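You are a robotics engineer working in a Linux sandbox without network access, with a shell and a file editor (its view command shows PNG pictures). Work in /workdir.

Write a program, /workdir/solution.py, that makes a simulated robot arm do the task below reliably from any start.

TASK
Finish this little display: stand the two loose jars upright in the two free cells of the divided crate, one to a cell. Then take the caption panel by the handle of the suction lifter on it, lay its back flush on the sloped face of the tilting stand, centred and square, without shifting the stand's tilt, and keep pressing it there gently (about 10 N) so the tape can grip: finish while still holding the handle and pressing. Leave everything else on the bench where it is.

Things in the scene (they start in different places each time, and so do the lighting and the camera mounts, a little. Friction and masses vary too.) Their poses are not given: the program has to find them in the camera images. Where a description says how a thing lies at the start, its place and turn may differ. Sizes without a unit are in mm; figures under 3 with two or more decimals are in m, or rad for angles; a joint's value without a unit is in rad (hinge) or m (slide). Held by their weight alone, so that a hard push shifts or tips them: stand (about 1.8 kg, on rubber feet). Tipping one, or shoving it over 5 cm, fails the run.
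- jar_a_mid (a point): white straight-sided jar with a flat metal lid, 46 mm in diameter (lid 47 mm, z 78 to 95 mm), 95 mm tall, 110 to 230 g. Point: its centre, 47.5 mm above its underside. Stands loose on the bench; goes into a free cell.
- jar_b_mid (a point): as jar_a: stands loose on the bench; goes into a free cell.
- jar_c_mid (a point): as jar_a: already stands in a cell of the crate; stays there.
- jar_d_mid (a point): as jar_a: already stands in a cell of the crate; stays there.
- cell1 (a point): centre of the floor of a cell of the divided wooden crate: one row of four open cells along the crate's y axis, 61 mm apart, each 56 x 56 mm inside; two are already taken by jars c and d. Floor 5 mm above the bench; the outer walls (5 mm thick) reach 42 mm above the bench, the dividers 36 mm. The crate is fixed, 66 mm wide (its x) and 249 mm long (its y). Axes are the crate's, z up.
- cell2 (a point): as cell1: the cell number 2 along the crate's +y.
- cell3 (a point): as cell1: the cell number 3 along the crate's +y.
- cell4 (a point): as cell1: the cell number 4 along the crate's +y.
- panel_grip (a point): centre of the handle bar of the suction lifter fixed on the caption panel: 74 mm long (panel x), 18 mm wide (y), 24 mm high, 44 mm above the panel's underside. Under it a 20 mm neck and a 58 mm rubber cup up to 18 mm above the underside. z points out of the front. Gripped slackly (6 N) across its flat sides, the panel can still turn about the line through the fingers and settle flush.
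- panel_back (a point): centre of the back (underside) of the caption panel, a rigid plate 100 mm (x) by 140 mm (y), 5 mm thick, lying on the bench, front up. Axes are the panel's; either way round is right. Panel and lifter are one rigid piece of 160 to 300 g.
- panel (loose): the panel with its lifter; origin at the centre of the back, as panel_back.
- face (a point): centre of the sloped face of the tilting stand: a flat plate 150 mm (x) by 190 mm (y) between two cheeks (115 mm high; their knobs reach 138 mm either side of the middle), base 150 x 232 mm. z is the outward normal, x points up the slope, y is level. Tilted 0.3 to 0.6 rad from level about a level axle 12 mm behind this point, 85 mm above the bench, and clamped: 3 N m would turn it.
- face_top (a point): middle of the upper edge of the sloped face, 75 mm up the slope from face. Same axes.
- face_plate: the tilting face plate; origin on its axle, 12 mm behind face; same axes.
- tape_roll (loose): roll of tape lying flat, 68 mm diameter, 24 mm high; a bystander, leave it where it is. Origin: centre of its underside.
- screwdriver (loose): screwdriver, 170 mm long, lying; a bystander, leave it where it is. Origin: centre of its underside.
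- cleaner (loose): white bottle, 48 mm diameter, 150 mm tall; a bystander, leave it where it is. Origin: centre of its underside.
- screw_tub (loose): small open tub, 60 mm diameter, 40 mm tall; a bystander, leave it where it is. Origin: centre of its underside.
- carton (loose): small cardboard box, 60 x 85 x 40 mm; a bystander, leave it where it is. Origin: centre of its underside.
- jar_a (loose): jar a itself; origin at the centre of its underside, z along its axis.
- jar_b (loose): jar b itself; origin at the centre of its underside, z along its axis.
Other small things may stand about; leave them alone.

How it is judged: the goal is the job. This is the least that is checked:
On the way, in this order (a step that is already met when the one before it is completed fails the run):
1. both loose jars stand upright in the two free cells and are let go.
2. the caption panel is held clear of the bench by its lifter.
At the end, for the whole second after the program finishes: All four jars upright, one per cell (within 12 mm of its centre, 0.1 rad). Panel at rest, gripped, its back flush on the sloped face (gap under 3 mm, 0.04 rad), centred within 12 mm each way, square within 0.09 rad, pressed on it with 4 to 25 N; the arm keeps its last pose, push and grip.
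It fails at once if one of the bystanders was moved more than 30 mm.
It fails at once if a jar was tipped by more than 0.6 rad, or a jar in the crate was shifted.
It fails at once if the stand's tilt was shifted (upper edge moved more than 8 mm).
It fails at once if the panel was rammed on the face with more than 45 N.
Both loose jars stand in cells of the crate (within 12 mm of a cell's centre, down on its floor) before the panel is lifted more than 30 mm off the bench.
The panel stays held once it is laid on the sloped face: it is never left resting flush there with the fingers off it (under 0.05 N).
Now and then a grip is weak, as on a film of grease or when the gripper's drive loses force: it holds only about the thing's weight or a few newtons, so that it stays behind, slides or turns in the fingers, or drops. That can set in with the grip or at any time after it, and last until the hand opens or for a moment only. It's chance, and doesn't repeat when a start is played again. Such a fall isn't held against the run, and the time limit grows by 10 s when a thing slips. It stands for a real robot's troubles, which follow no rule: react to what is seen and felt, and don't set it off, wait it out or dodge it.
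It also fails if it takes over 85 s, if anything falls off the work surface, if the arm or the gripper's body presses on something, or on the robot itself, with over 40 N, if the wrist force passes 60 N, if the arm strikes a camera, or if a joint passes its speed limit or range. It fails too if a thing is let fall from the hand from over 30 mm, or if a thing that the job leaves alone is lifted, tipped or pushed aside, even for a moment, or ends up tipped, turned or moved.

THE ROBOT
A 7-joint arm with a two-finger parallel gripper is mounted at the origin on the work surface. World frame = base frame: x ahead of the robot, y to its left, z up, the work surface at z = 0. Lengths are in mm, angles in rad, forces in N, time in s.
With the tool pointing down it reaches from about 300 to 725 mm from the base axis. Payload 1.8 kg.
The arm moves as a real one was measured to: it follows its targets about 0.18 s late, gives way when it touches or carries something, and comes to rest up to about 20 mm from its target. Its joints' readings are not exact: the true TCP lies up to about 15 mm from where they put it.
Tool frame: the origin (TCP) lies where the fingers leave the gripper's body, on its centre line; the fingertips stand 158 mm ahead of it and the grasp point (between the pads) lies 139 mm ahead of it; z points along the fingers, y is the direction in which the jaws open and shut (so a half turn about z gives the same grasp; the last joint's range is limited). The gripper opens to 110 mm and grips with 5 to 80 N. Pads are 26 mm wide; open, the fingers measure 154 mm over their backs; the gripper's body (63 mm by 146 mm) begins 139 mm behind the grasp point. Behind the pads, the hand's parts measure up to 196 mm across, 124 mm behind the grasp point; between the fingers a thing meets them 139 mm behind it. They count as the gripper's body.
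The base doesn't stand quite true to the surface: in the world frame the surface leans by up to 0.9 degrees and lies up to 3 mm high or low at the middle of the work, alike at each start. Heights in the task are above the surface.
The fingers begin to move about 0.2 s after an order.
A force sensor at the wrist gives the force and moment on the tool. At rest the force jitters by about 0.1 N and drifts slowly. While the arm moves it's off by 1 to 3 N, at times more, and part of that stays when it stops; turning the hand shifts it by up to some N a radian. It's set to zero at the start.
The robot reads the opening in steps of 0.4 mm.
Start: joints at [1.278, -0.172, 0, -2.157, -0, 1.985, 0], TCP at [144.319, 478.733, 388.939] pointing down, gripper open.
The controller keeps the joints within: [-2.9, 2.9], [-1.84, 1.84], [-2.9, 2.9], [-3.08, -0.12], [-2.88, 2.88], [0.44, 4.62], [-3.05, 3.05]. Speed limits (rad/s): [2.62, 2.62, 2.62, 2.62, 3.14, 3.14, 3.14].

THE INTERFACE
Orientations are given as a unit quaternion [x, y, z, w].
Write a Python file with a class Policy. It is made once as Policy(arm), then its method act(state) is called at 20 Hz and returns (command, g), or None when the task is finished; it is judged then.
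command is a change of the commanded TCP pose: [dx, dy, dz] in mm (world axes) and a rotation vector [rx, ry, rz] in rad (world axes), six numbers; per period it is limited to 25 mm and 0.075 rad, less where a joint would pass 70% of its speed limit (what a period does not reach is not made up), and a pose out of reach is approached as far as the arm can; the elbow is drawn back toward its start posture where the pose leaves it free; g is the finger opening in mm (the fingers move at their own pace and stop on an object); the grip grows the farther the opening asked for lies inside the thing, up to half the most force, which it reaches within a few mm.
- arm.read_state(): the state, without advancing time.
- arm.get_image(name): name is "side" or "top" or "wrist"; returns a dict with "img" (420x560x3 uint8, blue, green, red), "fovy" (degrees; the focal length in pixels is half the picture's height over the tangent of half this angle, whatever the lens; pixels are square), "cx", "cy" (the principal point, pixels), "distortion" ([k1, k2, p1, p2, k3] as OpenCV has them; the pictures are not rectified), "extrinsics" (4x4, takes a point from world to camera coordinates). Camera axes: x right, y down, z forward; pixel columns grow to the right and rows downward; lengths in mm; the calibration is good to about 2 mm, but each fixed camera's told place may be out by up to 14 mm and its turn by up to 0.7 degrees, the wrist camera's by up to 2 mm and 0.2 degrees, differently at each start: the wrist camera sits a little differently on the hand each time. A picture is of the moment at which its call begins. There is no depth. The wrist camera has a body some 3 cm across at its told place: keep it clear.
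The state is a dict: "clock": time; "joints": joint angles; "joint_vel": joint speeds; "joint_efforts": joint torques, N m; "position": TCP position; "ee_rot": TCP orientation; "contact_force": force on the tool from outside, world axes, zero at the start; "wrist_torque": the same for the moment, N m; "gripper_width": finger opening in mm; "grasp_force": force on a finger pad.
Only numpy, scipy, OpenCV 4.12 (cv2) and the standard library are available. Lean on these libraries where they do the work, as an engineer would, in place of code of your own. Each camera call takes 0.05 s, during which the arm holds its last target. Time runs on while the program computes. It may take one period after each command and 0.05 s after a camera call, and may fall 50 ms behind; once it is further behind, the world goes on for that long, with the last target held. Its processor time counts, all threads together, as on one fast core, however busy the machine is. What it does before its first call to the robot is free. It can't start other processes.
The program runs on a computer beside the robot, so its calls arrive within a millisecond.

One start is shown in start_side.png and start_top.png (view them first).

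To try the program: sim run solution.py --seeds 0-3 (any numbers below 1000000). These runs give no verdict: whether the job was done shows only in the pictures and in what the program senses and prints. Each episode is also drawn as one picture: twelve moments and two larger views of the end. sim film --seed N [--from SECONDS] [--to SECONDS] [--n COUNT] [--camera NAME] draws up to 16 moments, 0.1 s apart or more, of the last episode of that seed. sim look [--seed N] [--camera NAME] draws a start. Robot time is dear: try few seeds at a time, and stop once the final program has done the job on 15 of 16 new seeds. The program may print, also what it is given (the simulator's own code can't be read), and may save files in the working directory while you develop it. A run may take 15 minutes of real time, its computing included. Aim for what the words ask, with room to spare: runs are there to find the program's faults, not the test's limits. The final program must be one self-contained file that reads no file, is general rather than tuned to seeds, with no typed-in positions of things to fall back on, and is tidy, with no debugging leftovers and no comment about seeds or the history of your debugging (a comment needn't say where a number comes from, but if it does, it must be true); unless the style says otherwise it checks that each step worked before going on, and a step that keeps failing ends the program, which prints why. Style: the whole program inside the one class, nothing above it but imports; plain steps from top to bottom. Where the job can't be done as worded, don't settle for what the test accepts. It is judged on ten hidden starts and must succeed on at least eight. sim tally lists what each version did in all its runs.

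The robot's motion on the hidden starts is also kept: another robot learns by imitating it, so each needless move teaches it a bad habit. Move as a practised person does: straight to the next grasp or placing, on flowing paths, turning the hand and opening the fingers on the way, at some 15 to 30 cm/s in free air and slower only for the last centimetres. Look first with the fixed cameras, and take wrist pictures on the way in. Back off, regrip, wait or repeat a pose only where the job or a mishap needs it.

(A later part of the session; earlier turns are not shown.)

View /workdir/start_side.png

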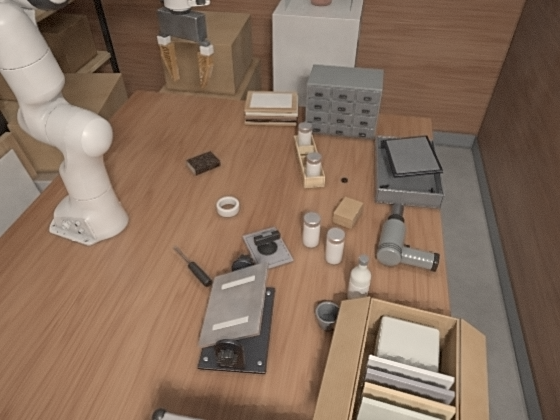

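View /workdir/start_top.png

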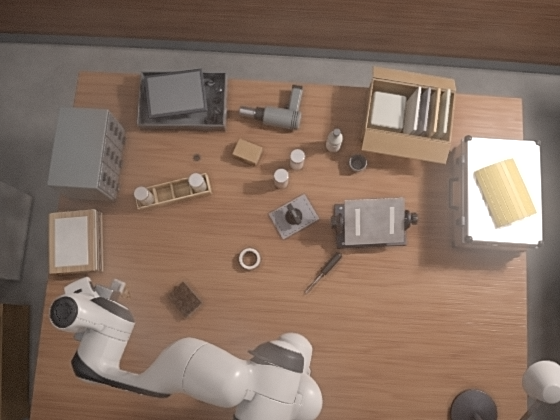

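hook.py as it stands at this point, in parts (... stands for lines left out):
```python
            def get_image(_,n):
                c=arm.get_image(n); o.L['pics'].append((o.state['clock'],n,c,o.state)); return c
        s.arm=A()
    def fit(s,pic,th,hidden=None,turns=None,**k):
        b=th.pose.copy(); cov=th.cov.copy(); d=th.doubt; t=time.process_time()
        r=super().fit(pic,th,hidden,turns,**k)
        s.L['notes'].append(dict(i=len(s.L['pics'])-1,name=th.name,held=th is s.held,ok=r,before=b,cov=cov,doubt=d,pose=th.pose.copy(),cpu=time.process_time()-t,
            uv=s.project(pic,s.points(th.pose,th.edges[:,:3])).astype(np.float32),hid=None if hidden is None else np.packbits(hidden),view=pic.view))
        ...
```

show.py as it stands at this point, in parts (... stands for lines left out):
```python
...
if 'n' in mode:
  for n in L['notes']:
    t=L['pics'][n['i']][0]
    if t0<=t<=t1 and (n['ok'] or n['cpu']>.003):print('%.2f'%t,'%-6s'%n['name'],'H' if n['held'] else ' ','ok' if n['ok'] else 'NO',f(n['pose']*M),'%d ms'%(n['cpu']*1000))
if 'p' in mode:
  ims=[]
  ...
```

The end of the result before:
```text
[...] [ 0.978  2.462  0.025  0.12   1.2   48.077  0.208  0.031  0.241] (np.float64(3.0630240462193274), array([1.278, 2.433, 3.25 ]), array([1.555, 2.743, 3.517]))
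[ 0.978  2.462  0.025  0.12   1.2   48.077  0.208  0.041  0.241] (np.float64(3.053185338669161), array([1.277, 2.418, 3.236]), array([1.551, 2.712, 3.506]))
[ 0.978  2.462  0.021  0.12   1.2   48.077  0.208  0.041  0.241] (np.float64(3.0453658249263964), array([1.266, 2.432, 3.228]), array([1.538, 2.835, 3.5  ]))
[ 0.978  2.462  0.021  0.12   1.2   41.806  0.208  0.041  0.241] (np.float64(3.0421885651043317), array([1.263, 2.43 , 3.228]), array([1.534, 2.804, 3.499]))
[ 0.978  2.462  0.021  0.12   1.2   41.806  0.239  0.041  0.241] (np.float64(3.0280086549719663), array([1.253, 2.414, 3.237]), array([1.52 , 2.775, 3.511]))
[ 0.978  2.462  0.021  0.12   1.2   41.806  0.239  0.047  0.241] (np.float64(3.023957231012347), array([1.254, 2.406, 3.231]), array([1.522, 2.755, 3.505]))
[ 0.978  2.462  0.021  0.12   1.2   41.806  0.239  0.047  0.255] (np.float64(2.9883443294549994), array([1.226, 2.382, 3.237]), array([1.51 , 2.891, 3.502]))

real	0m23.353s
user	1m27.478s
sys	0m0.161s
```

```bash
cd /workdir; python3 - <<'E'
s=open('solution.py').read()
def rep(a,b):
    global s
    assert s.count(a)==1,(s.count(a),a); s=s.replace(a,b)
def between(a,b,new):
    global s
    i=s.index(a);j=s.index(b,i);s=s[:i]+new+s[j:]
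rep("    G = [.9, 2, .02, .12, 1.2, 100, .1, .05]\n","""
    class Slipped(Exception):
        \"\"\"The hand has lost, or never had, a firm hold.\"\"\"
""")
rep("LAG = 0.2                       # the arm follows its targets this late","LAG = 0.23                      # the arm follows the planned path this late")
rep("""        torque = self.G[0] * self.JOINT_FRICTION * np.tanh((rates + self.G[1] * to_joints @ error) / self.G[2]) + damping @ rates
        return self.MILLI * (grasp @ np.linalg.solve(stiffness, torque)) - self.G[3] * speed""",
"""        torque = self.JOINT_FRICTION * np.tanh((rates + 2.5 * to_joints @ error) / 0.024)
        torque += damping @ rates + grasp[:3].T @ self.push
        return self.MILLI * (grasp @ np.linalg.solve(stiffness, torque)) - 0.12 * speed""")
s=s.replace("self.G[7]","self.PERIOD").replace("self.G[5]","45").replace("self.G[4]","1.2").replace("self.G[6]","0.2")
rep("        self.trimming = True\n","        self.trimming = np.ones(6)\n        self.push = np.zeros(3)\n")
rep("""        if self.watched and self.state["clock"] > self.looked + 0.29:
            self.look()
""","""        if self.held and self.state["gripper_width"] < self.held.width - 5:
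            raise self.Slipped(f"the {self.held.name} left the fingers")
        if self.looking and self.state["clock"] > self.looked + 0.29:
            self.look()
""")
rep("        self.watched = []\n        self.looked","        self.looking = False\n        self.looked")
between("    def run(self):","    def plan_order",'''    def run(self):
        self.survey()
        self.start_motion()
        for jar, cell in self.plan_order():
            yield from self.fetch(jar, self.pick_jar, lambda: self.place_jar(jar, cell))
        yield from self.fetch(self.panel, self.pick_panel, self.press_panel)
        print("Done: the jars stand in the crate and the panel is pressed on the stand")

    def fetch(self, thing, pick, place):
        """Pick and place a thing, starting over when it slips."""
        for _ in range(self.TRIES):
            try:
                yield from pick(thing)
                yield from place()
                return
            except self.Slipped as why:
                print(f"At {self.state['clock']:.1f} s {why}")
                yield from self.recover(thing)
        raise RuntimeError(f"the {thing.name} keeps slipping")

    def recover(self, thing):
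        self.halt()
        self.opening = self.JAR_OPEN if thing.name == "jar" else self.HANDLE_OPEN
        self.held = None
        self.push, self.trimming = np.zeros(3), np.ones(6)
        self.lose(thing)
        self.watched.append(thing)
        self.looking = True
        yield from self.wait(lambda: False, 1.0)
        self.picture("top"), self.picture("side")

    def lose(self, thing):
        thing.doubt, thing.eye = 30, None
        thing.cov = np.diag(np.square([15, 15, 5] + ([1e-4] * 3 if thing.name == "jar" else [.2, .015, .015])))

''')
between("    def pick_panel(self):","    def cell_pose",'''    def pick_panel(self, panel):
        yield from self.pick(panel, lambda: self.shifted(panel.pose, self.HANDLE_GRIP), self.HANDLE_OPEN, 18.0, 38.0)

    def pick(self, thing, grasp, opening, width, mouth):
        """Fly over a thing, come down around it and close the fingers."""
        if np.linalg.norm(grasp()[:2] - self.lead[:2]) > 25:
            yield from self.move(self.raised(self.lead, self.TRAVEL), self.FAST)
            self.opening, self.looking = opening, True
            yield from self.move(lambda: self.raised(grasp(), self.TRAVEL), self.FAST)
        yield from self.move(lambda: self.shifted(grasp(), mouth), self.NEAR)
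        yield from self.line_up(thing, grasp, 7.0)
        yield from self.move(grasp, 0.7 * self.NEAR)
        self.looking = False
        yield from self.wait(lambda: self.hand()[2] < grasp()[2] + 9, 1.5)
        self.opening = width - 12
        if not (yield from self.wait(lambda: self.state["grasp_force"] > 20, 1.0)):
            raise self.Slipped(f"the grip on the {thing.name} is weak or empty")
        inside = self.between(self.hand(), thing.pose)
        inside[[1, 3, 5]] = 0               # the pads centre and square what they close on
        tilt = [1e-4] * 3 if thing.name == "jar" else [.02, .02, .01]
        self.held = self.thing(thing.name, inside, thing.edges, [2, 2, 3] + tilt, 6)
        self.held.width = self.state["gripper_width"]
        self.watched = [other for other in self.watched if other is not thing]
        self.looking = True

    def place_jar(self, jar, cell):
        def seat():
            upright = self.cell_pose(cell)
            return upright - np.r_[self.rotation(upright).apply(self.held.pose[:3]), 0, 0, 0]
        yield from self.move(self.raised(self.lead, 160 + self.JAR_GRIP), self.FAST)
        yield from self.move(lambda: self.shifted(seat(), 155), self.FAST)
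        yield from self.move(lambda: self.shifted(seat(), self.RIM + 5), 0.8 * self.NEAR)
        yield from self.line_up(self.crate, seat, 3.0)
        rest = self.force()
        touched = lambda: self.force()[2] - rest[2] > 3.5
        if not (yield from self.move(lambda: self.shifted(seat(), 8), 0.5 * self.NEAR, touched)):
            self.looking = False
            if not (yield from self.move(self.shifted(seat(), -4), self.SLOW, touched)):
                yield from self.wait(touched, 0.7)
        self.halt()
        print('set down', self.state['clock'], touched(), self.between(self.cell_pose(cell), self.joined(self.hand(), self.held.pose)).round(2))
        self.opening = 68.0
        self.held = None
        self.filled.append(cell)
        yield from self.wait(lambda: self.state["gripper_width"] > 48, 1.0)

    def press_panel(self):
        def seat():
            return self.joined(self.face.pose, self.between(self.held.pose, np.zeros(6)))
        yield from self.move(self.raised(self.lead, self.TRAVEL + 25), self.FAST)
        yield from self.move(lambda: self.shifted(seat(), 90), self.FAST)
        yield from self.move(lambda: self.shifted(seat(), 14), 0.6 * self.NEAR)
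        yield from self.line_up(self.face, seat, 4.0)
        normal = self.rotation(self.face.pose).apply([0, 0, 1])
        rest = self.force()
        pressing = lambda: (self.force() - rest) @ normal
        yield from self.move(lambda: self.shifted(seat(), -12), 0.5 * self.SLOW, lambda: pressing() > 3)
        self.halt()
        self.trimming = np.repeat([0, 1], 3)
        for _ in range(40):
            self.push -= normal * 3.0 * (self.PRESS - pressing()) * self.PERIOD
            yield from self.tick()
        self.look()
        print('pressed', pressing(), self.between(self.face.pose, self.joined(self.hand(), self.held.pose)).round(3))

''')
rep("self.face = self.thing(\"stand\", stand + [0, 0, 96, 0, -0.45, 0], self.box_edges(75, 95, 0),\n                               [6, 6, .1, .1, .01, 1e-4], 12)",
    "self.face = self.thing(\"stand\", stand + [0, 0, 96, 0, -0.45, 0], self.face_edges(), [6, 6, .1, .1, .01, 1e-4], 12)")
rep("turns=[[a, 0] for a in (-.07, 0, .07)] if thing.name != \"jar\" else None)","tries=np.outer([-.07, 0, .07], [0, 0, 0, 1, 0, 0]))")
rep("turns=[[0, a] for a in np.linspace(-.15, .15, 7)])","tries=np.outer(np.linspace(-.15, .15, 7), [0, 0, 0, 0, 1, 0]))")
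rep("""        for thing in self.loose + [self.panel, self.crate, self.face]:
            thing.first""","""        self.watched = self.loose + [self.panel, self.crate, self.face]
        self.anchored = False
        for thing in self.watched:
            thing.first""")
rep("            thing.doubt = 42\n","            thing.doubt = 39\n")
rep("other is jar or other.seen:","other is jar or not any(other is thing for thing in self.watched):")
rep("doubt=doubt, seen=0, eye=None)","doubt=doubt, eye=None)")
rep("    def crate_edges(self):",'''    def face_edges(self):
        """The plate's outline and its two strips of tape."""
        tapes = [self.box_edges(45, 7, 0, 7) + [0, y, 0, 0, 0, 0] for y in (-55, 55)]
        return np.vstack([self.box_edges(75, 95, 0)] + tapes)

    def crate_edges(self):''')
between("    def line_up(self","    def halt",'''    def line_up(self, thing, goal, tolerance):
        """Hold the descent until the thing has been seen from close by and the hand is on the goal's axis."""
        def seen():
            return thing.eye is not None and np.linalg.norm(thing.eye[:3] - self.hand()[:3]) < 160

        def lined():
            off = self.between(goal(), self.hand())
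            self.lead = self.shifted(goal(), self.between(goal(), self.lead)[2])
            return seen() and np.hypot(*off[:2]) < tolerance and np.abs(off[3:]).max() < 0.04
        yield from self.wait(lined, 2.5)
        if not seen():
            raise RuntimeError(f"the wrist camera does not find the {thing.name}")

''')
between("        if self.held:\n            self.held.cov","    def fit(",'''        if self.held:
            in_hand = SimpleNamespace(**vars(picture))
            in_hand.view = picture.view @ np.r_[np.c_[self.rotation(hand).as_matrix(), hand[:3]], [[0, 0, 0, 1]]]
            self.held.cov += np.diag(np.square([1, .3, 2, 0, 0 if self.held.name == "jar" else .01, 0]))
            self.fit(in_hand, self.held, self.outline(picture, solids))
            carried = self.joined(hand, self.held.pose)
            solids.append(self.cylinder(carried, 24) if self.held.name == "jar"
                          else self.block(carried, [-51, 51], [-71, 71], [0, 5]))
        for thing in self.watched:
            # jars tell the top camera's error without ambiguity, so one of them is sighted first
            if np.linalg.norm(thing.pose[:2] - hand[:2]) > 330 or not (self.anchored or thing.name == "jar"):
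                continue
            hiding = solids + [self.cylinder(self.cell_pose(cell), 24) for cell in self.filled]
            guess = SimpleNamespace(**vars(thing))
            if thing.eye is not None:       # the joints' errors change as the arm moves
                moved = np.linalg.norm((hand - thing.eye) * [1, 1, 1, 150, 150, 150])
                turned = 0 if thing.name == "jar" else 0.001 + 4e-5 * moved
                guess.cov = thing.cov + np.diag(np.square(np.repeat([0.3 + 0.02 * moved, turned], 3)))
                guess.doubt = min(20, 6 + 2 * int(moved / 50))
            if self.fit(picture, guess, self.outline(picture, hiding)):
                shift = guess.pose[:3] - thing.pose[:3]
                thing.pose, thing.cov, thing.eye = guess.pose, guess.cov, hand
                if not self.anchored:
                    self.anchored = True
                    for other in self.watched:
                        other.pose[:3] += shift * (other is not thing)
                        other.doubt = 22
        self.state = self.arm.read_state()

''')
rep("hidden=None, turns=None","hidden=None, tries=np.zeros((1, 6))")
rep("""        for turn in turns or [[0, 0]]:
            trial = thing.pose + np.r_[0, 0, 0, turn, 0]
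""","""        for trial in thing.pose + tries:
""")
rep("""        if self.sample(shown, seen_at(thing.pose)[0][None]).mean() < (0.25 if thing.doubt < 10 else 0.45):
            return False
""","""        # a wide search needs more of the thing in view than following it does
        visible = self.sample(shown, seen_at(thing.pose)[0][None])[0]
        if visible.sum() < (20 if thing.doubt <= 10 else min(60, 0.8 * len(spots))):
            return False
""")
rep("score *= 1 - 0.1 *","score *= 1 - 0.15 *")
rep("        self.note(picture, thing, pose, shown, good, visible.sum())\n","        thing.q = good, visible.sum()\n")
rep("""
    def note(self, *a):
        pass
""","")
open('solution.py','w').write(s)
h=open('hook.py').read()
h=h.replace("hidden=None,turns=None,**k","hidden=None,**k").replace("hidden,turns,**k","hidden,**k").replace("t=time.process_time()\n","t=time.process_time(); th.q=None\n").replace("ok=r,","ok=r,q=th.q,")
open('hook.py','w').write(h)
h=open('show.py').read()
h=h.replace("(n['ok'] or n['cpu']>.003)","n['q']").replace("'%d ms'%(n['cpu']*1000))","'%d/%d'%n['q'],'d%d'%n['doubt'])").replace("(5,20)","(35,20)")
open('show.py','w').write(h)
E
./go.sh 1; python3 show.py 1 np
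```

```bash
cd /workdir; python3 show.py 1 l 2 12;  python3 show.py 1 l 22 40
```

View /workdir/pics/a.png

```text
seed 1: ran (25.52 s, 0.57 s of it while the program computed)
  peaks (forces smoothed over 0.04 s; joint_speed as a share of its limit): {'wrist_N': 11.36, 'joint_speed': 0.3}
  printed:
    set down 8.35 True [-0.09 -0.04 22.26 -0.   -0.    0.  ]
    set down 14.7 True [ 1.060e+00  4.800e-01  1.961e+01  0.000e+00 -1.000e-02  0.000e+00]
    pressed 9.928358992191283 [-0.416  0.206 -2.448 -0.     0.016  0.013]
    Done: the jars stand in the crate and the panel is pressed on the stand
seed 1 drawn, picture: /workdir/pics/film_21_1.png
0.00 jar      ok  527.7   10.8   -0.0    0.0    0.0    0.0 46/48 d4
0.00 jar      ok  596.7  105.4   -0.0   -0.0    0.0   -0.0 48/48 d4
0.00 jar      ok  580.2 -283.2   -0.0   -0.0   -0.0    0.0 45/48 d4
0.00 jar      ok  516.0 -180.3   -0.0    0.0    0.0    0.0 39/48 d4
0.00 panel    ok  419.5    6.3   -0.0 -162.8    0.0    0.0 93/96 d6
0.00 crate    ok  528.9 -206.0    0.0  550.7   -0.0   -0.0 177/216 d6
0.00 stand    ok  416.0  359.1   96.0  -67.5 -437.3    0.0 159/192 d12
0.00 stand    ok  435.0  328.7   90.5  -65.5 -386.5    0.4 117/192 d36
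2.35 jar      ok  546.1  -15.4    7.1   -0.0   -0.0    0.0 24/24 d39
2.35 jar      ok  616.9   74.5    0.5   -0.0   -0.0   -0.0 46/48 d22
2.35 stand    ok  438.5  329.4  102.1  -61.9 -380.4  -14.3 104/187 d22
2.65 jar      ok  545.3  -20.8    1.4    0.0   -0.0    0.0 48/48 d8
2.65 jar      ok  616.0   73.5   -1.3   -0.0   -0.0   -0.0 48/48 d8
2.65 stand    ok  441.1  330.8  102.4  -62.3 -365.7  -11.3 77/114 d8
2.95 jar      ok  543.9  -22.1   -0.7   -0.0    0.0    0.0 37/38 d8
2.95 jar      ok  614.6   73.3   -3.1   -0.0   -0.0   -0.0 48/48 d8
2.95 stand    ok  442.9  328.2   99.4  -64.1 -362.1  -10.5 27/28 d8
3.25 jar      ok  612.6   73.3   -5.1   -0.0   -0.0   -0.0 46/48 d8
3.55 jar      ok  611.5   74.4   -6.0   -0.0   -0.0   -0.0 44/48 d6
3.85 jar      ok  610.6   75.4   -6.5   -0.0   -0.0   -0.0 42/48 d6
4.70 jar    H ok    0.2    0.9  -64.3   -0.0   -3.3   -0.0 23/27 d6
5.00 jar    H ok    0.2    0.9  -64.3   -0.0   -3.3   -0.0 25/27 d6
5.30 jar    H ok    0.3    0.9  -64.2   -0.0   -3.3   -0.0 23/27 d6
5.60 jar    H ok    0.5    0.9  -63.8   -0.0   -3.3   -0.0 25/27 d6
5.60 crate    ok  548.6 -238.5   11.0  528.3   -9.4  -10.9 66/70 d22
5.90 jar    H ok    0.5    0.9  -63.7   -0.0   -3.3   -0.0 24/27 d6
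5.90 crate    ok  547.8 -240.7   10.0  532.2   -8.5  -16.4 91/96 d8
6.20 jar    H ok    0.5    0.8  -63.8   -0.0   -3.3   -0.0 22/27 d6
6.20 crate    ok  546.1 -242.2    7.2  537.9   -5.2  -22.4 114/123 d8
6.50 jar    H ok    0.1    0.7  -64.9   -0.0   -3.3   -0.0 19/27 d6
6.50 crate    ok  545.0 -242.8    5.6  539.2   -6.2  -22.8 93/110 d8
6.80 jar    H ok   -0.2    0.9  -65.9   -0.0   -3.3   -0.0 20/27 d6
6.80 crate    ok  543.9 -243.1    5.1  540.6   -5.8  -23.6 94/95 d8
7.10 jar    H ok   -0.4    1.0  -66.2   -0.0   -3.3   -0.0 21/27 d6
7.10 crate    ok  543.4 -243.1    3.0  541.9   -3.5  -33.1 71/75 d8
7.40 jar    H ok   -0.4    1.0  -66.1   -0.0   -3.3   -0.0 15/27 d6
7.40 crate    ok  543.2 -242.8    3.1  546.0   -2.3  -35.2 70/79 d6
7.70 jar    H NO   -0.4    1.0  -66.1   -0.0   -3.3   -0.0 11/27 d6
7.70 crate    ok  543.5 -241.9    2.6  548.7   -1.2  -35.2 45/62 d6
8.00 jar    H NO   -0.4    1.0  -66.1   -0.0   -3.3   -0.0 11/27 d6
8.00 crate    ok  543.8 -241.1    3.1  547.4   -0.9  -35.9 46/50 d6
9.00 crate    ok  544.2 -241.0    3.3  545.5   -0.9  -36.0 86/89 d6
9.30 crate    ok  543.8 -242.0    3.5  545.2    0.1  -37.2 117/131 d8
9.60 crate    ok  544.2 -242.5    3.9  546.4    0.6  -36.9 98/114 d8
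9.90 crate    ok  546.0 -241.7    5.7  548.1    1.2  -37.6 80/108 d8
10.20 jar      ok  542.6  -19.1   -6.9   -0.0   -0.0   -0.0 45/48 d14
10.20 panel    ok  435.4  -26.8   -3.9 -178.0   -7.1   -7.2 69/69 d22
10.20 crate    ok  546.7 -241.0    5.8  548.2   -0.8  -37.7 72/89 d8
10.50 jar      ok  542.5  -18.3   -7.5   -0.0   -0.0   -0.0 46/48 d6
10.50 panel    ok  435.6  -26.1   -3.1 -177.3   -8.7   -9.9 68/68 d6
10.50 crate    ok  547.3 -240.0    5.9  548.5   -1.8  -37.4 55/79 d6
10.80 jar      ok  542.1  -16.5   -7.2   -0.0   -0.0   -0.0 41/48 d6
10.80 panel    ok  435.6  -25.0   -2.7 -175.5  -10.4  -12.0 58/59 d6
10.80 crate    ok  547.7 -238.6    6.3  548.3   -2.8  -37.5 58/78 d6
11.70 jar    H ok   -1.4    0.8  -68.0   -0.0   -2.4   -0.0 21/27 d6
11.70 panel    ok  435.2  -23.8   -2.5 -174.1  -10.9  -12.7 41/41 d8
11.70 crate    ok  548.0 -237.2    6.4  549.4   -5.1  -38.0 56/71 d8
12.00 jar    H ok   -1.5    0.9  -68.5   -0.0   -2.4   -0.0 21/27 d6
12.00 panel    ok  435.3  -23.8   -2.5 -172.9  -11.5  -12.8 40/40 d6
12.00 crate    ok  548.1 -237.3    6.5  549.9   -5.8  -38.1 54/70 d6
12.30 jar    H ok   -1.6    0.9  -68.3   -0.0   -2.4   -0.0 24/27 d6
12.30 panel    ok  435.6  -25.1   -2.6 -172.4  -11.8  -13.2 37/37 d8
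12.30 crate    ok  548.1 -238.6    6.7  550.6   -5.4  -37.9 50/73 d8
12.60 jar    H ok   -1.5    0.9  -67.8   -0.0   -2.4   -0.0 21/27 d6
12.60 panel    ok  435.8  -27.1   -3.2 -173.3  -12.8  -13.2 48/48 d8
12.60 crate    ok  547.5 -240.7    6.9  549.3   -5.4  -38.3 64/78 d8
12.90 jar    H ok   -1.6    0.9  -67.9   -0.0   -2.4   -0.0 21/27 d6
12.90 panel    ok  435.4  -27.8   -3.4 -173.3  -12.5  -12.9 36/36 d8
12.90 crate    ok  547.2 -241.8    8.1  549.1   -5.3  -39.3 86/100 d8
13.20 jar    H NO   -1.6    0.9  -67.9   -0.0   -2.4   -0.0 14/27 d6
13.20 crate    ok  545.7 -242.4    6.0  546.0   -5.3  -36.9 89/113 d8
13.50 jar    H ok   -2.0    1.0  -68.7   -0.0   -2.4   -0.0 22/27 d6
13.50 crate    ok  545.4 -242.0    5.7  544.6   -5.4  -35.3 95/103 d6
13.80 jar    H ok   -1.9    1.0  -68.2   -0.0   -2.4   -0.0 20/27 d6
13.80 crate    ok  545.7 -240.9    5.3  544.9   -5.3  -33.8 82/94 d6
14.10 jar    H ok   -1.8    1.2  -70.0   -0.0   -2.4   -0.0 17/27 d6
14.10 crate    ok  545.8 -239.8    5.5  544.6   -5.0  -33.3 74/82 d6
14.40 jar    H ok   -2.0    1.4  -70.5   -0.0   -2.4   -0.0 18/27 d6
14.40 crate    ok  545.9 -239.2    5.6  544.5   -4.9  -31.7 71/75 d6
15.40 crate    ok  545.9 -239.3    5.6  545.5   -6.1  -30.3 81/86 d6
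15.70 panel    ok  434.3  -27.2   -3.5 -173.1  -12.6  -14.7 32/46 d10
15.70 crate    ok  545.6 -240.4    5.7  544.8   -5.8  -29.5 81/88 d8
16.00 panel    ok  434.6  -26.7   -4.1 -176.1  -13.4  -15.3 40/51 d8
16.00 crate    ok  545.9 -241.0    6.3  544.0   -6.0  -29.3 64/91 d8
16.30 panel    ok  435.4  -26.3   -3.1 -174.7  -13.3  -16.7 66/73 d8
16.30 crate    ok  546.7 -239.2    8.4  543.2   -4.5  -28.9 47/69 d8
16.60 panel    ok  435.7  -25.7   -2.2 -174.8  -13.0  -17.2 77/79 d6
16.60 crate    NO  546.7 -239.2    8.4  543.2   -4.5  -28.9 22/50 d6
16.90 panel    ok  435.7  -24.5   -1.7 -174.0  -13.2  -17.6 71/75 d6
16.90 crate    NO  546.7 -239.2    8.4  543.2   -4.5  -28.9 19/42 d8
17.20 panel    ok  435.4  -23.3   -1.9 -173.2  -14.0  -16.9 64/69 d6
17.20 crate    NO  546.7 -239.2    8.4  543.2   -4.5  -28.9 29/54 d10
17.95 panel  H ok    0.2   -0.1  -45.2   -0.6   -3.0   -0.0 60/60 d6
18.25 panel  H ok    0.2   -0.1  -45.0   -0.8   -5.0    0.0 60/60 d6
18.25 crate    NO  546.7 -239.2    8.4  543.2   -4.5  -28.9 16/32 d10
18.55 panel  H ok    0.2    0.1  -45.1   -0.5   -9.3   -0.2 55/60 d6
18.55 crate    ok  548.2 -238.4    6.2  543.8   -4.7  -30.0 30/43 d8
18.85 panel  H ok   -0.3    0.0  -45.0   -0.2   -8.8    0.7 60/60 d6
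18.85 crate    NO  548.2 -238.4    6.2  543.8   -4.7  -30.0 26/58 d8
19.15 panel  H ok   -0.3   -0.0  -45.1    0.2   -9.1    1.2 60/60 d6
19.15 crate    NO  548.2 -238.4    6.2  543.8   -4.7  -30.0 20/43 d10
19.45 panel  H ok   -0.0   -0.0  -44.7    0.4  -13.4    1.3 55/60 d6
19.45 stand    ok  436.3  331.4   98.2  -69.9 -359.3   -7.9 73/81 d10
19.75 panel  H ok   -5.4    0.4  -41.7    1.0  -24.7    1.1 45/58 d6
19.75 stand    ok  435.9  335.5   94.9  -62.3 -356.5   -9.1 75/87 d8
20.05 panel  H ok   -5.6    0.5  -42.2    1.3  -23.6    2.0 36/58 d6
20.05 stand    ok  436.0  337.8   94.8  -59.8 -350.6   -8.5 97/100 d8
20.35 panel  H ok   -5.6    0.5  -41.9    1.6  -27.2    2.1 41/58 d6
20.35 stand    ok  436.3  338.9   94.3  -57.7 -349.7   -7.9 63/71 d8
20.65 panel  H ok   -4.9    1.0  -37.5    1.7  -31.6    3.0 37/57 d6
20.65 stand    ok  435.9  339.2   94.2  -56.1 -347.1   -8.9 73/75 d6
20.95 panel  H NO   -4.9    1.0  -37.5    1.7  -31.6    3.0 24/58 d6
20.95 stand    ok  435.2  339.5   94.0  -55.0 -343.2   -9.5 86/87 d6
21.25 panel  H ok   -6.2    0.4  -46.3    1.9  -28.4    3.9 34/58 d6
21.25 stand    ok  434.8  339.7   93.7  -53.8 -339.3  -10.3 87/87 d6
21.55 panel  H ok   -6.0    0.4  -46.7    1.8  -25.2    3.7 34/58 d6
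21.55 stand    ok  434.5  339.7   93.7  -53.0 -336.5  -10.9 88/88 d6
21.85 panel  H ok   -6.2    0.4  -46.9    1.8  -21.5    4.0 34/58 d6
21.85 stand    ok  434.6  339.7   93.5  -52.2 -335.7  -11.4 88/88 d6
22.15 panel  H ok   -6.3    0.4  -46.8    1.9  -18.3    4.5 34/58 d6
22.15 stand    ok  434.6  339.6   93.5  -52.3 -335.1  -12.0 87/87 d6
22.45 panel  H ok   -6.3    0.4  -47.0    1.9  -16.2    4.8 34/58 d6
22.45 stand    ok  434.5  339.6   93.4  -52.3 -334.5  -12.5 87/87 d6
22.75 panel  H ok   -6.3    0.4  -47.0    1.9  -15.0    5.0 34/58 d6
22.75 stand    ok  434.5  339.7   93.4  -52.4 -333.8  -13.2 88/88 d6
23.05 panel  H ok   -6.3    0.4  -47.1    1.8  -11.3    4.8 34/58 d6
23.05 stand    ok  434.5  339.7   93.5  -52.8 -333.3  -14.3 88/88 d6
23.35 panel  H ok   -6.2    0.4  -46.8    1.7   -9.1    4.6 34/58 d6
23.35 stand    ok  434.6  339.7   93.6  -53.0 -333.0  -15.3 88/88 d6
23.65 panel  H ok   -6.3    0.4  -46.8    1.6   -6.1    4.4 34/58 d6
23.65 stand    ok  434.5  339.8   93.6  -53.2 -332.5  -16.3 87/88 d6
23.95 panel  H ok   -6.3    0.4  -46.7    1.5   -3.9    4.3 34/58 d6
23.95 stand    ok  434.5  339.8   93.6  -53.4 -332.1  -17.3 88/88 d6
24.05 panel  H ok   -6.3    0.4  -46.7    1.4   -2.0    4.2 34/58 d6
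24.05 stand    ok  434.5  339.9   93.7  -53.5 -331.7  -18.1 88/88 d6
```

```text
2.10   378   286   215   678    -1    -0 |    0.4    0.5   -1.6    -4    -5    -0 |   -2.2   -0.1   -0.4 | 76 76.0 0.0 pick:120 move:286
2.20   399   270   213   628    -1    -2 |    1.5    0.6   -1.5    -3    -4    -2 |   -1.0    0.2   -1.3 | 76 76.0 0.0 pick:120 move:286
2.30   419   254   211   579    -0    -6 |    1.4    0.9   -1.4    -1    -4    -6 |   -1.6    0.3    0.3 | 76 76.0 0.0 pick:120 move:286
2.45   450   228   207   501     1    -3 |    2.0   -0.4   -1.4    -3    -2    -3 |   -1.9   -2.4    0.3 | 76 76.0 0.0 pick:120 move:286
2.55   468   212   204   456     3    -1 |   -0.0    0.4   -1.4     3     0    -1 |   -3.3    0.4   -0.9 | 76 76.0 0.0 pick:120 move:286
2.70   498   186   201   381     2    -1 |    0.5   -0.2   -0.9    -1     0    -1 |   -3.0   -1.4    1.0 | 76 76.0 0.0 pick:120 move:286
2.80   518   168   199   340     1    -4 |    1.1   -0.9   -1.0     3    -1    -4 |   -3.4   -1.0    1.3 | 76 76.0 0.0 pick:120 move:286
2.90   537   151   197   297    -2    -5 |    1.0   -0.0   -1.2     2    -3    -5 |   -4.2    0.6    0.1 | 76 76.0 0.0 pick:120 move:286
3.05   566   123   194   234    -2    -7 |    2.3   -2.1   -1.1    -2    -2    -7 |   -3.0   -2.3   -0.8 | 76 76.0 0.0 pick:121 move:286
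3.15   584   105   192   199    -5    -8 |    1.8   -1.3   -1.6     3    -5    -8 |   -3.0   -0.1    1.0 | 76 76.0 0.0 pick:121 move:286
3.30   606    83   184   155    -8    -5 |    3.2   -3.4   -1.6     2    -8    -5 |   -3.1   -0.3    0.1 | 76 76.0 0.0 pick:121 move:286
3.40   614    71   175   137    -5    -7 |    3.3   -6.6   -1.3     2    -6    -7 |   -2.3   -2.0    1.1 | 76 76.0 0.0 pick:121 move:286
3.50   617    68   163   128    -5    -6 |    2.4   -6.3   -1.7     2    -5    -6 |   -3.7   -1.2   -0.0 | 76 76.0 0.0 pick:123 move:286
3.65   616    72   140   130    -3    -3 |    1.3   -1.2   -2.9     5    -3    -3 |   -3.8    0.1   -1.7 | 76 76.0 0.0 pick:123 move:286
3.75   614    76   126   133    -0    -3 |    0.2    2.2   -2.9     8    -0    -3 |   -2.8    0.6   -0.2 | 76 76.0 0.0 pick:123 move:286
3.90   613    76   107   131    -1    -2 |    0.0    2.8   -3.6     6    -1    -2 |   -4.7    0.3   -0.5 | 76 76.0 0.0 pick:123 move:286
4.00   612    74    96   127    -0    -3 |   -0.2    0.6   -3.6     2    -0    -3 |   -4.4   -0.0   -0.9 | 76 76.0 0.0 pick:125 wait:294
4.10   612    73    87   124    -1    -2 |    0.2   -1.0   -2.6    -1    -1    -2 |   -4.1   -0.2   -0.1 | 76 76.0 0.0 pick:125 wait:294
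4.20   612    73    77   123    -2    -2 |    0.3   -1.4   -2.2    -2    -2    -2 |   -4.1   -0.8   -0.1 | 76 76.0 0.0 pick:125 wait:294
4.30   611    74    68   125    -2    -2 |    0.1   -0.7   -2.9     0    -2    -2 |   -3.5    0.0   -0.4 | 34 76.0 0.0 pick:127 wait:294
4.40   611    76    62   128    -1    -2 |   -0.1    0.5   -3.7     3    -1    -2 |   -4.1    0.2   -0.0 | 34 76.0 0.0 pick:127 wait:294
4.50   610    77    59   129     3     0 |   -0.9    1.2   -3.4     4     3     0 |   -4.1   -0.1   -0.7 | 34 76.0 0.0 pick:127 wait:294
4.60   610    77    59   128     3     2 |   -0.8    1.4   -2.5     3     3     2 |   -3.7   -0.2    0.1 | 34 49.9 0.0 pick:127 wait:294
4.75   610    76    59   128     3     3 |   -0.7    0.7   -2.3     3     3     3 |   -3.8    0.2   -1.0 | 34 43.8 39.9 place_jar:141 move:286
4.85   610    75    59   126     4    -2 |   -0.7   -0.5   -2.6     1     4    -2 |   -3.6   -0.1   -2.0 | 34 43.8 39.9 place_jar:141 move:286
4.95   610    74    61   123     5    -8 |   -0.8   -1.4   -5.4    -2     5    -8 |   -4.4   -0.8   -3.4 | 34 43.8 39.9 place_jar:141 move:286
5.10   611    75    76   122     7   -10 |   -0.0   -0.1   -9.5    -2     7   -10 |   -3.8    0.5   -2.8 | 34 43.8 39.9 place_jar:141 move:286
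5.20   612    76    94   123     5    -7 |    1.2    0.9  -12.1    -2     5    -7 |   -4.3    0.1   -3.7 | 34 43.8 39.9 place_jar:141 move:286
5.35   613    77   136   124     6    -4 |    2.1    1.3   -9.2    -1     6    -4 |   -4.1   -1.5   -2.2 | 34 43.8 39.9 place_jar:142 move:286
5.45   614    77   166   122    -1    -0 |    3.0    1.2   -4.8    -2    -1    -0 |   -2.8    0.5   -1.5 | 34 43.8 39.9 place_jar:142 move:286
5.55   612    74   192   107    -2     3 |    1.7    0.2   -2.0   -11    -2     3 |   -2.8    0.5   -0.2 | 34 43.8 39.9 place_jar:142 move:286
5.70   607    60   219    53    -3     6 |   -1.1    0.5    1.2   -15    -3     6 |   -5.1   -0.2   -1.4 | 34 43.8 39.9 place_jar:142 move:286
5.80   605    45   228     2    -7     9 |   -0.4    3.5    1.4    -8    -7     9 |   -4.2    2.0   -1.0 | 34 43.8 39.9 place_jar:142 move:286
5.95   601     9   229  -126    -5     8 |    0.8    3.2    0.0   -12    -5     8 |   -5.9    1.4   -2.4 | 34 43.8 39.9 place_jar:142 move:286
6.05   597   -20   227  -203     0     4 |    0.2    0.2   -2.4    -1     0     4 |   -4.2   -1.2   -1.0 | 34 43.8 39.9 place_jar:142 move:286
6.15   593   -46   226  -293     4     2 |   -0.2   -0.7   -4.3    -3     4     2 |   -4.3    1.6   -2.5 | 34 43.8 39.9 place_jar:142 move:286
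6.30   588   -88   226  -433     3    -1 |   -0.2   -3.5   -4.7   -11     3    -1 |   -4.8   -0.2   -2.7 | 34 43.8 39.9 place_jar:142 move:286
6.40   584  -112   227  -509     2    -2 |   -0.5   -1.6   -4.6    -0     2    -2 |   -5.1    3.5   -1.3 | 34 43.8 39.9 place_jar:142 move:286
6.55   576  -149   229  -649     3    -3 |   -2.4   -0.3   -3.1   -10     3    -3 |   -6.2    3.7   -1.0 | 34 43.8 39.9 place_jar:142 move:286
6.65   573  -174   230  -726     3    -3 |   -2.3   -0.2   -1.9    -2     3    -3 |   -5.9    0.9   -1.7 | 34 43.8 39.9 place_jar:143 move:286
6.75   570  -199   230  -812     3    -3 |   -1.2    0.9   -1.8    -4     3    -3 |   -5.4    3.0   -1.2 | 34 43.8 39.9 place_jar:143 move:286
6.90   565  -238   228  -927    -1    -2 |   -0.1   -1.8   -3.0    -3    -1    -2 |   -5.7    1.3   -2.4 | 34 43.8 39.9 place_jar:143 move:286
7.00   561  -256   223  -977    -1    -3 |   -1.4   -3.4   -3.5     3    -1    -3 |   -6.3    1.9   -1.9 | 34 43.8 39.9 place_jar:143 move:286
7.15   556  -272   212 -1021     1    -5 |   -3.8   -5.1   -3.8     4     1    -5 |   -6.5    3.1   -1.4 | 34 43.8 39.9 place_jar:143 move:286
7.25   556  -274   202 -1025     2    -7 |   -3.6   -5.0   -2.6     6     2    -7 |   -6.4    2.2   -1.9 | 34 43.8 39.9 place_jar:143 move:286
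7.35   558  -271   191 -1022     1    -4 |   -1.3   -2.1   -1.8     9     1    -4 |   -6.7    2.7   -1.1 | 34 43.8 39.9 place_jar:143 move:286
7.50   561  -266   171 -1017     1    -2 |    1.2    3.0   -3.7    14     1    -2 |   -5.4    3.5   -1.6 | 34 43.8 39.9 place_jar:143 move:286
7.60   560  -266   159 -1019     3    -3 |    0.9    3.4   -3.9    12     3    -3 |   -5.6    3.9   -2.1 | 34 43.8 39.9 line_up:306 wait:294
7.75   558  -269   141 -1026     1    -3 |   -0.4    0.1   -4.0     3     1    -3 |   -6.1    2.2   -1.2 | 34 43.8 39.9 place_jar:147 move:286
7.85   557  -271   131 -1029     1    -5 |   -1.6   -1.6   -4.5    -1     1    -5 |   -6.7    3.7   -2.4 | 34 43.8 39.9 place_jar:147 move:286
7.95   557  -271   123 -1029     0    -4 |   -1.5   -1.8   -4.4    -3     0    -4 |   -5.1    3.2   -1.4 | 34 43.8 39.9 place_jar:147 move:286
8.10   558  -269   112 -1026    -0    -3 |   -0.3    0.2   -4.3    -1    -0    -3 |   -6.1    3.6   -1.9 | 34 43.8 39.9 place_jar:147 move:286
8.20   559  -268   107 -1024     0    -2 |    0.1    1.3   -3.5     0     0    -2 |   -5.6    4.3   -2.0 | 34 43.8 39.9 place_jar:149 move:286
8.30   559  -268   101 -1024    -1    -0 |    0.4    1.3   -2.3    -0    -1    -0 |   -6.2    3.9   -1.2 | 34 43.8 39.9 place_jar:149 move:286
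8.40   559  -268    97 -1024    -0     1 |    0.4    1.3   -2.1    -1    -0     1 |   -7.9    5.5    6.5 | 68 43.8 40.0 place_jar:156 wait:294
8.50   559  -267    98 -1025     1     4 |    0.7    1.7   -1.8    -1     1     4 |   -6.6    4.4    0.8 | 68 43.8 40.0 place_jar:156 wait:294
8.60   559  -267    98 -1025     1     4 |    0.8    1.6   -1.5    -1     1     4 |   -5.9    3.7   -0.2 | 68 52.9 0.0 pick:118 move:286
8.70   560  -268    98 -1023    -0     4 |    0.9    0.6   -1.1     0    -0     4 |   -5.9    3.4   -0.4 | 68 66.2 0.0 pick:118 move:286
8.80   559  -270   100 -1024    -1    -1 |    0.5   -0.7    0.2    -0    -1    -1 |   -5.8    3.2   -0.6 | 68 67.7 0.0 pick:118 move:286
8.90   559  -270   105 -1028    -2    -5 |    0.7   -1.5    0.0    -4    -2    -5 |   -6.3    2.9   -1.5 | 68 68.0 0.0 pick:118 move:286
9.05   561  -270   122 -1028    -2    -6 |    2.1   -0.9   -2.0    -5    -2    -6 |   -4.7    3.3   -1.6 | 76 68.0 0.0 pick:120 move:286
9.15   562  -269   140 -1027    -2    -3 |    3.1   -0.1   -4.2    -4    -2    -3 |   -4.9    2.5    0.6 | 76 68.0 0.0 pick:120 move:286
9.25   559  -263   159 -1020     0    -1 |    1.1    0.9   -5.3    -3     0    -1 |   -5.3    2.5    0.3 | 76 74.8 0.0 pick:120 move:286
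9.40   557  -244   187  -999     1     5 |    0.3    1.0    3.4    -4     1     5 |   -6.3    3.6    0.6 | 76 76.0 0.0 pick:120 move:286
9.50   558  -227   198  -980    -6    11 |    2.0   -2.8    8.4    -7    -6    11 |   -6.0    1.3    1.2 | 76 76.0 0.0 pick:120 move:286
9.65   555  -187   198  -936    -4     7 |    1.2   -1.3    7.6    -8    -4     7 |   -5.5    1.8    0.4 | 76 76.0 0.0 pick:120 move:286
9.75   553  -158   194  -907    -1     3 |    1.3    1.7    3.7    -8    -1     3 |   -5.8    3.6    0.8 | 76 76.0 0.0 pick:120 move:286
9.85   552  -131   191  -875     0     2 |    1.6    2.5    0.8    -6     0     2 |   -5.5    2.3    0.4 | 76 76.0 0.0 pick:120 move:286
10.00   550   -91   190  -828     1     2 |    1.8    3.9    0.0    -4     1     2 |   -4.7    4.5   -0.3 | 76 76.0 0.0 pick:121 move:286
10.10   548   -68   191  -803    -0     3 |    1.7    1.2    1.1    -8    -0     3 |   -4.3    2.5    0.5 | 76 76.0 0.0 pick:121 move:286
10.25   547   -37   187  -769    -3     6 |    1.9    3.2    3.3    -7    -3     6 |   -5.3    3.6    1.8 | 76 76.0 0.0 pick:121 move:286
10.35   546   -23   180  -753    -2     6 |    1.6    5.0    4.0    -5    -2     6 |   -5.3    3.5    1.1 | 76 76.0 0.0 pick:121 move:286
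10.45   545   -18   169  -745    -3     7 |    1.2    4.2    4.6    -3    -3     7 |   -5.7    3.6    2.1 | 76 76.0 0.0 pick:123 move:286
10.60   543   -20   145  -746    -2     6 |   -0.1    1.5    3.0    -5    -2     6 |   -4.5    2.4   -0.7 | 76 76.0 0.0 pick:123 move:286
10.70   543   -20   130  -746     1     3 |   -0.6    0.1    1.9    -5     1     3 |   -5.9    1.9    0.6 | 76 76.0 0.0 pick:123 move:286
10.85   543   -20   109  -745     1     3 |   -0.0   -1.0   -0.2    -4     1     3 |   -6.4    3.2    0.5 | 76 76.0 0.0 pick:123 move:286
10.95   542   -20    98  -744     3     2 |   -0.2   -1.4   -0.6    -3     3     2 |   -5.5    2.9    0.5 | 76 76.0 0.0 pick:125 wait:294
11.05   543   -20    88  -743     1     3 |    0.2   -1.4    0.2    -2     1     3 |   -6.2    2.2    0.8 | 76 76.0 0.0 pick:125 wait:294
11.15   543   -19    78  -742     0     3 |    0.3   -1.0    0.7    -2     0     3 |   -5.3    2.2   -0.4 | 76 76.0 0.0 pick:125 wait:294
11.25   542   -18    70  -742     1     3 |    0.2   -0.1    0.2    -1     1     3 |   -5.4    2.6   -0.1 | 76 76.0 0.0 pick:125 wait:294
11.35   542   -17    64  -741     2     3 |    0.2    0.5   -0.6    -0     2     3 |   -5.4    3.2   -0.5 | 34 76.0 0.0 pick:127 wait:294
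11.45   542   -16    61  -740     5     1 |   -0.4    0.5   -0.7     0     5     1 |   -5.4    2.2   -0.7 | 34 76.0 0.0 pick:127 wait:294
11.55   542   -16    61  -740     5     1 |   -0.4    0.3   -0.1     0     5     1 |   -5.4    2.2    0.3 | 34 66.9 0.0 pick:127 wait:294
11.65   542   -16    61  -740     5     1 |   -0.4    0.2   -0.0     0     5     1 |   -5.5    2.2    0.2 | 34 43.5 40.0 place_jar:141 move:286
11.80   542   -16    61  -740     4     1 |   -0.3    0.2    0.1     1     4     1 |   -5.5    2.2   -1.2 | 34 43.5 40.0 place_jar:141 move:286
11.90   542   -16    62  -740     4     1 |   -0.4    0.3   -1.1     1     4     1 |   -5.7    2.5   -1.8 | 34 43.5 40.0 place_jar:141 move:286
22.00   427   341   138   -57  -317    -9 |   -0.8    1.2    2.1     1    -3     2 |   -7.3    0.1    1.8 | 6 16.3 40.0 fetch:74 press_panel:173
22.10   427   341   138   -58  -317    -9 |   -0.8    1.2    2.0     0    -3     3 |   -7.7    0.3    3.8 | 6 16.3 40.0 fetch:74 press_panel:173
22.25   427   340   138   -58  -316    -8 |   -0.8    1.1    1.9    -1    -2     4 |   -7.9    0.3    5.4 | 6 16.3 40.0 fetch:74 press_panel:173
22.35   427   340   138   -59  -315    -8 |   -0.8    1.1    1.9    -1    -1     4 |   -8.0    0.2    5.9 | 6 16.3 40.0 fetch:74 press_panel:173
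22.50   427   340   138   -59  -315    -7 |   -0.8    1.1    1.9    -2    -1     5 |   -7.8    0.3    6.1 | 6 16.3 40.0 fetch:74 press_panel:173
22.60   427   340   138   -60  -314    -7 |   -0.9    1.1    1.9    -2    -0     5 |   -7.6    0.5    6.2 | 6 16.3 40.0 fetch:74 press_panel:173
22.70   427   340   138   -59  -314    -7 |   -0.9    1.1    1.9    -1    -1     5 |   -7.7    0.4    6.2 | 6 16.3 40.0 fetch:74 press_panel:173
22.85   427   340   138   -57  -315    -8 |   -0.9    1.1    1.9     1    -1     4 |   -7.3    0.6    6.1 | 6 16.3 40.0 fetch:74 press_panel:173
22.95   427   340   138   -56  -315    -8 |   -0.9    1.1    1.9     1    -1     4 |   -7.2    0.9    6.2 | 6 16.3 40.0 fetch:74 press_panel:173
23.10   427   340   138   -56  -315    -8 |   -0.9    1.1    1.9     2    -1     4 |   -7.3    0.9    6.2 | 6 16.3 40.0 fetch:74 press_panel:173
23.20   427   340   138   -55  -314    -8 |   -0.9    1.1    1.9     3    -1     4 |   -7.2    0.9    6.3 | 6 16.3 40.0 fetch:74 press_panel:173
23.30   427   340   138   -55  -315    -9 |   -0.9    1.1    1.9     3    -1     3 |   -7.2    0.9    6.3 | 6 16.3 40.0 fetch:74 press_panel:173
23.45   427   340   138   -55  -315    -9 |   -0.9    1.1    1.9     3    -1     3 |   -7.2    0.9    6.4 | 6 16.3 40.0 fetch:74 press_panel:173
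23.55   427   340   138   -55  -314    -9 |   -0.9    1.1    1.9     3    -1     3 |   -7.2    0.9    6.4 | 6 16.3 40.0 fetch:74 press_panel:173
23.70   427   340   138   -55  -314    -9 |   -0.9    1.1    1.9     3    -0     3 |   -7.2    0.9    6.2 | 6 16.3 40.0 fetch:74 press_panel:173
23.80   427   340   138   -55  -315    -9 |   -0.9    1.1    1.9     2    -1     3 |   -7.1    0.8    6.2 | 6 16.3 40.0 fetch:74 press_panel:173
23.90   427   340   138   -56  -315    -9 |   -0.9    1.1    1.9     2    -1     2 |   -7.1    0.7    6.3 | 6 16.3 40.0 fetch:74 press_panel:173
24.10   427   340   138   -55  -314    -9 |   -0.9    1.1    1.9     2    -0     3 |   -7.2    0.8    6.3 | 6 16.3 40.0
```

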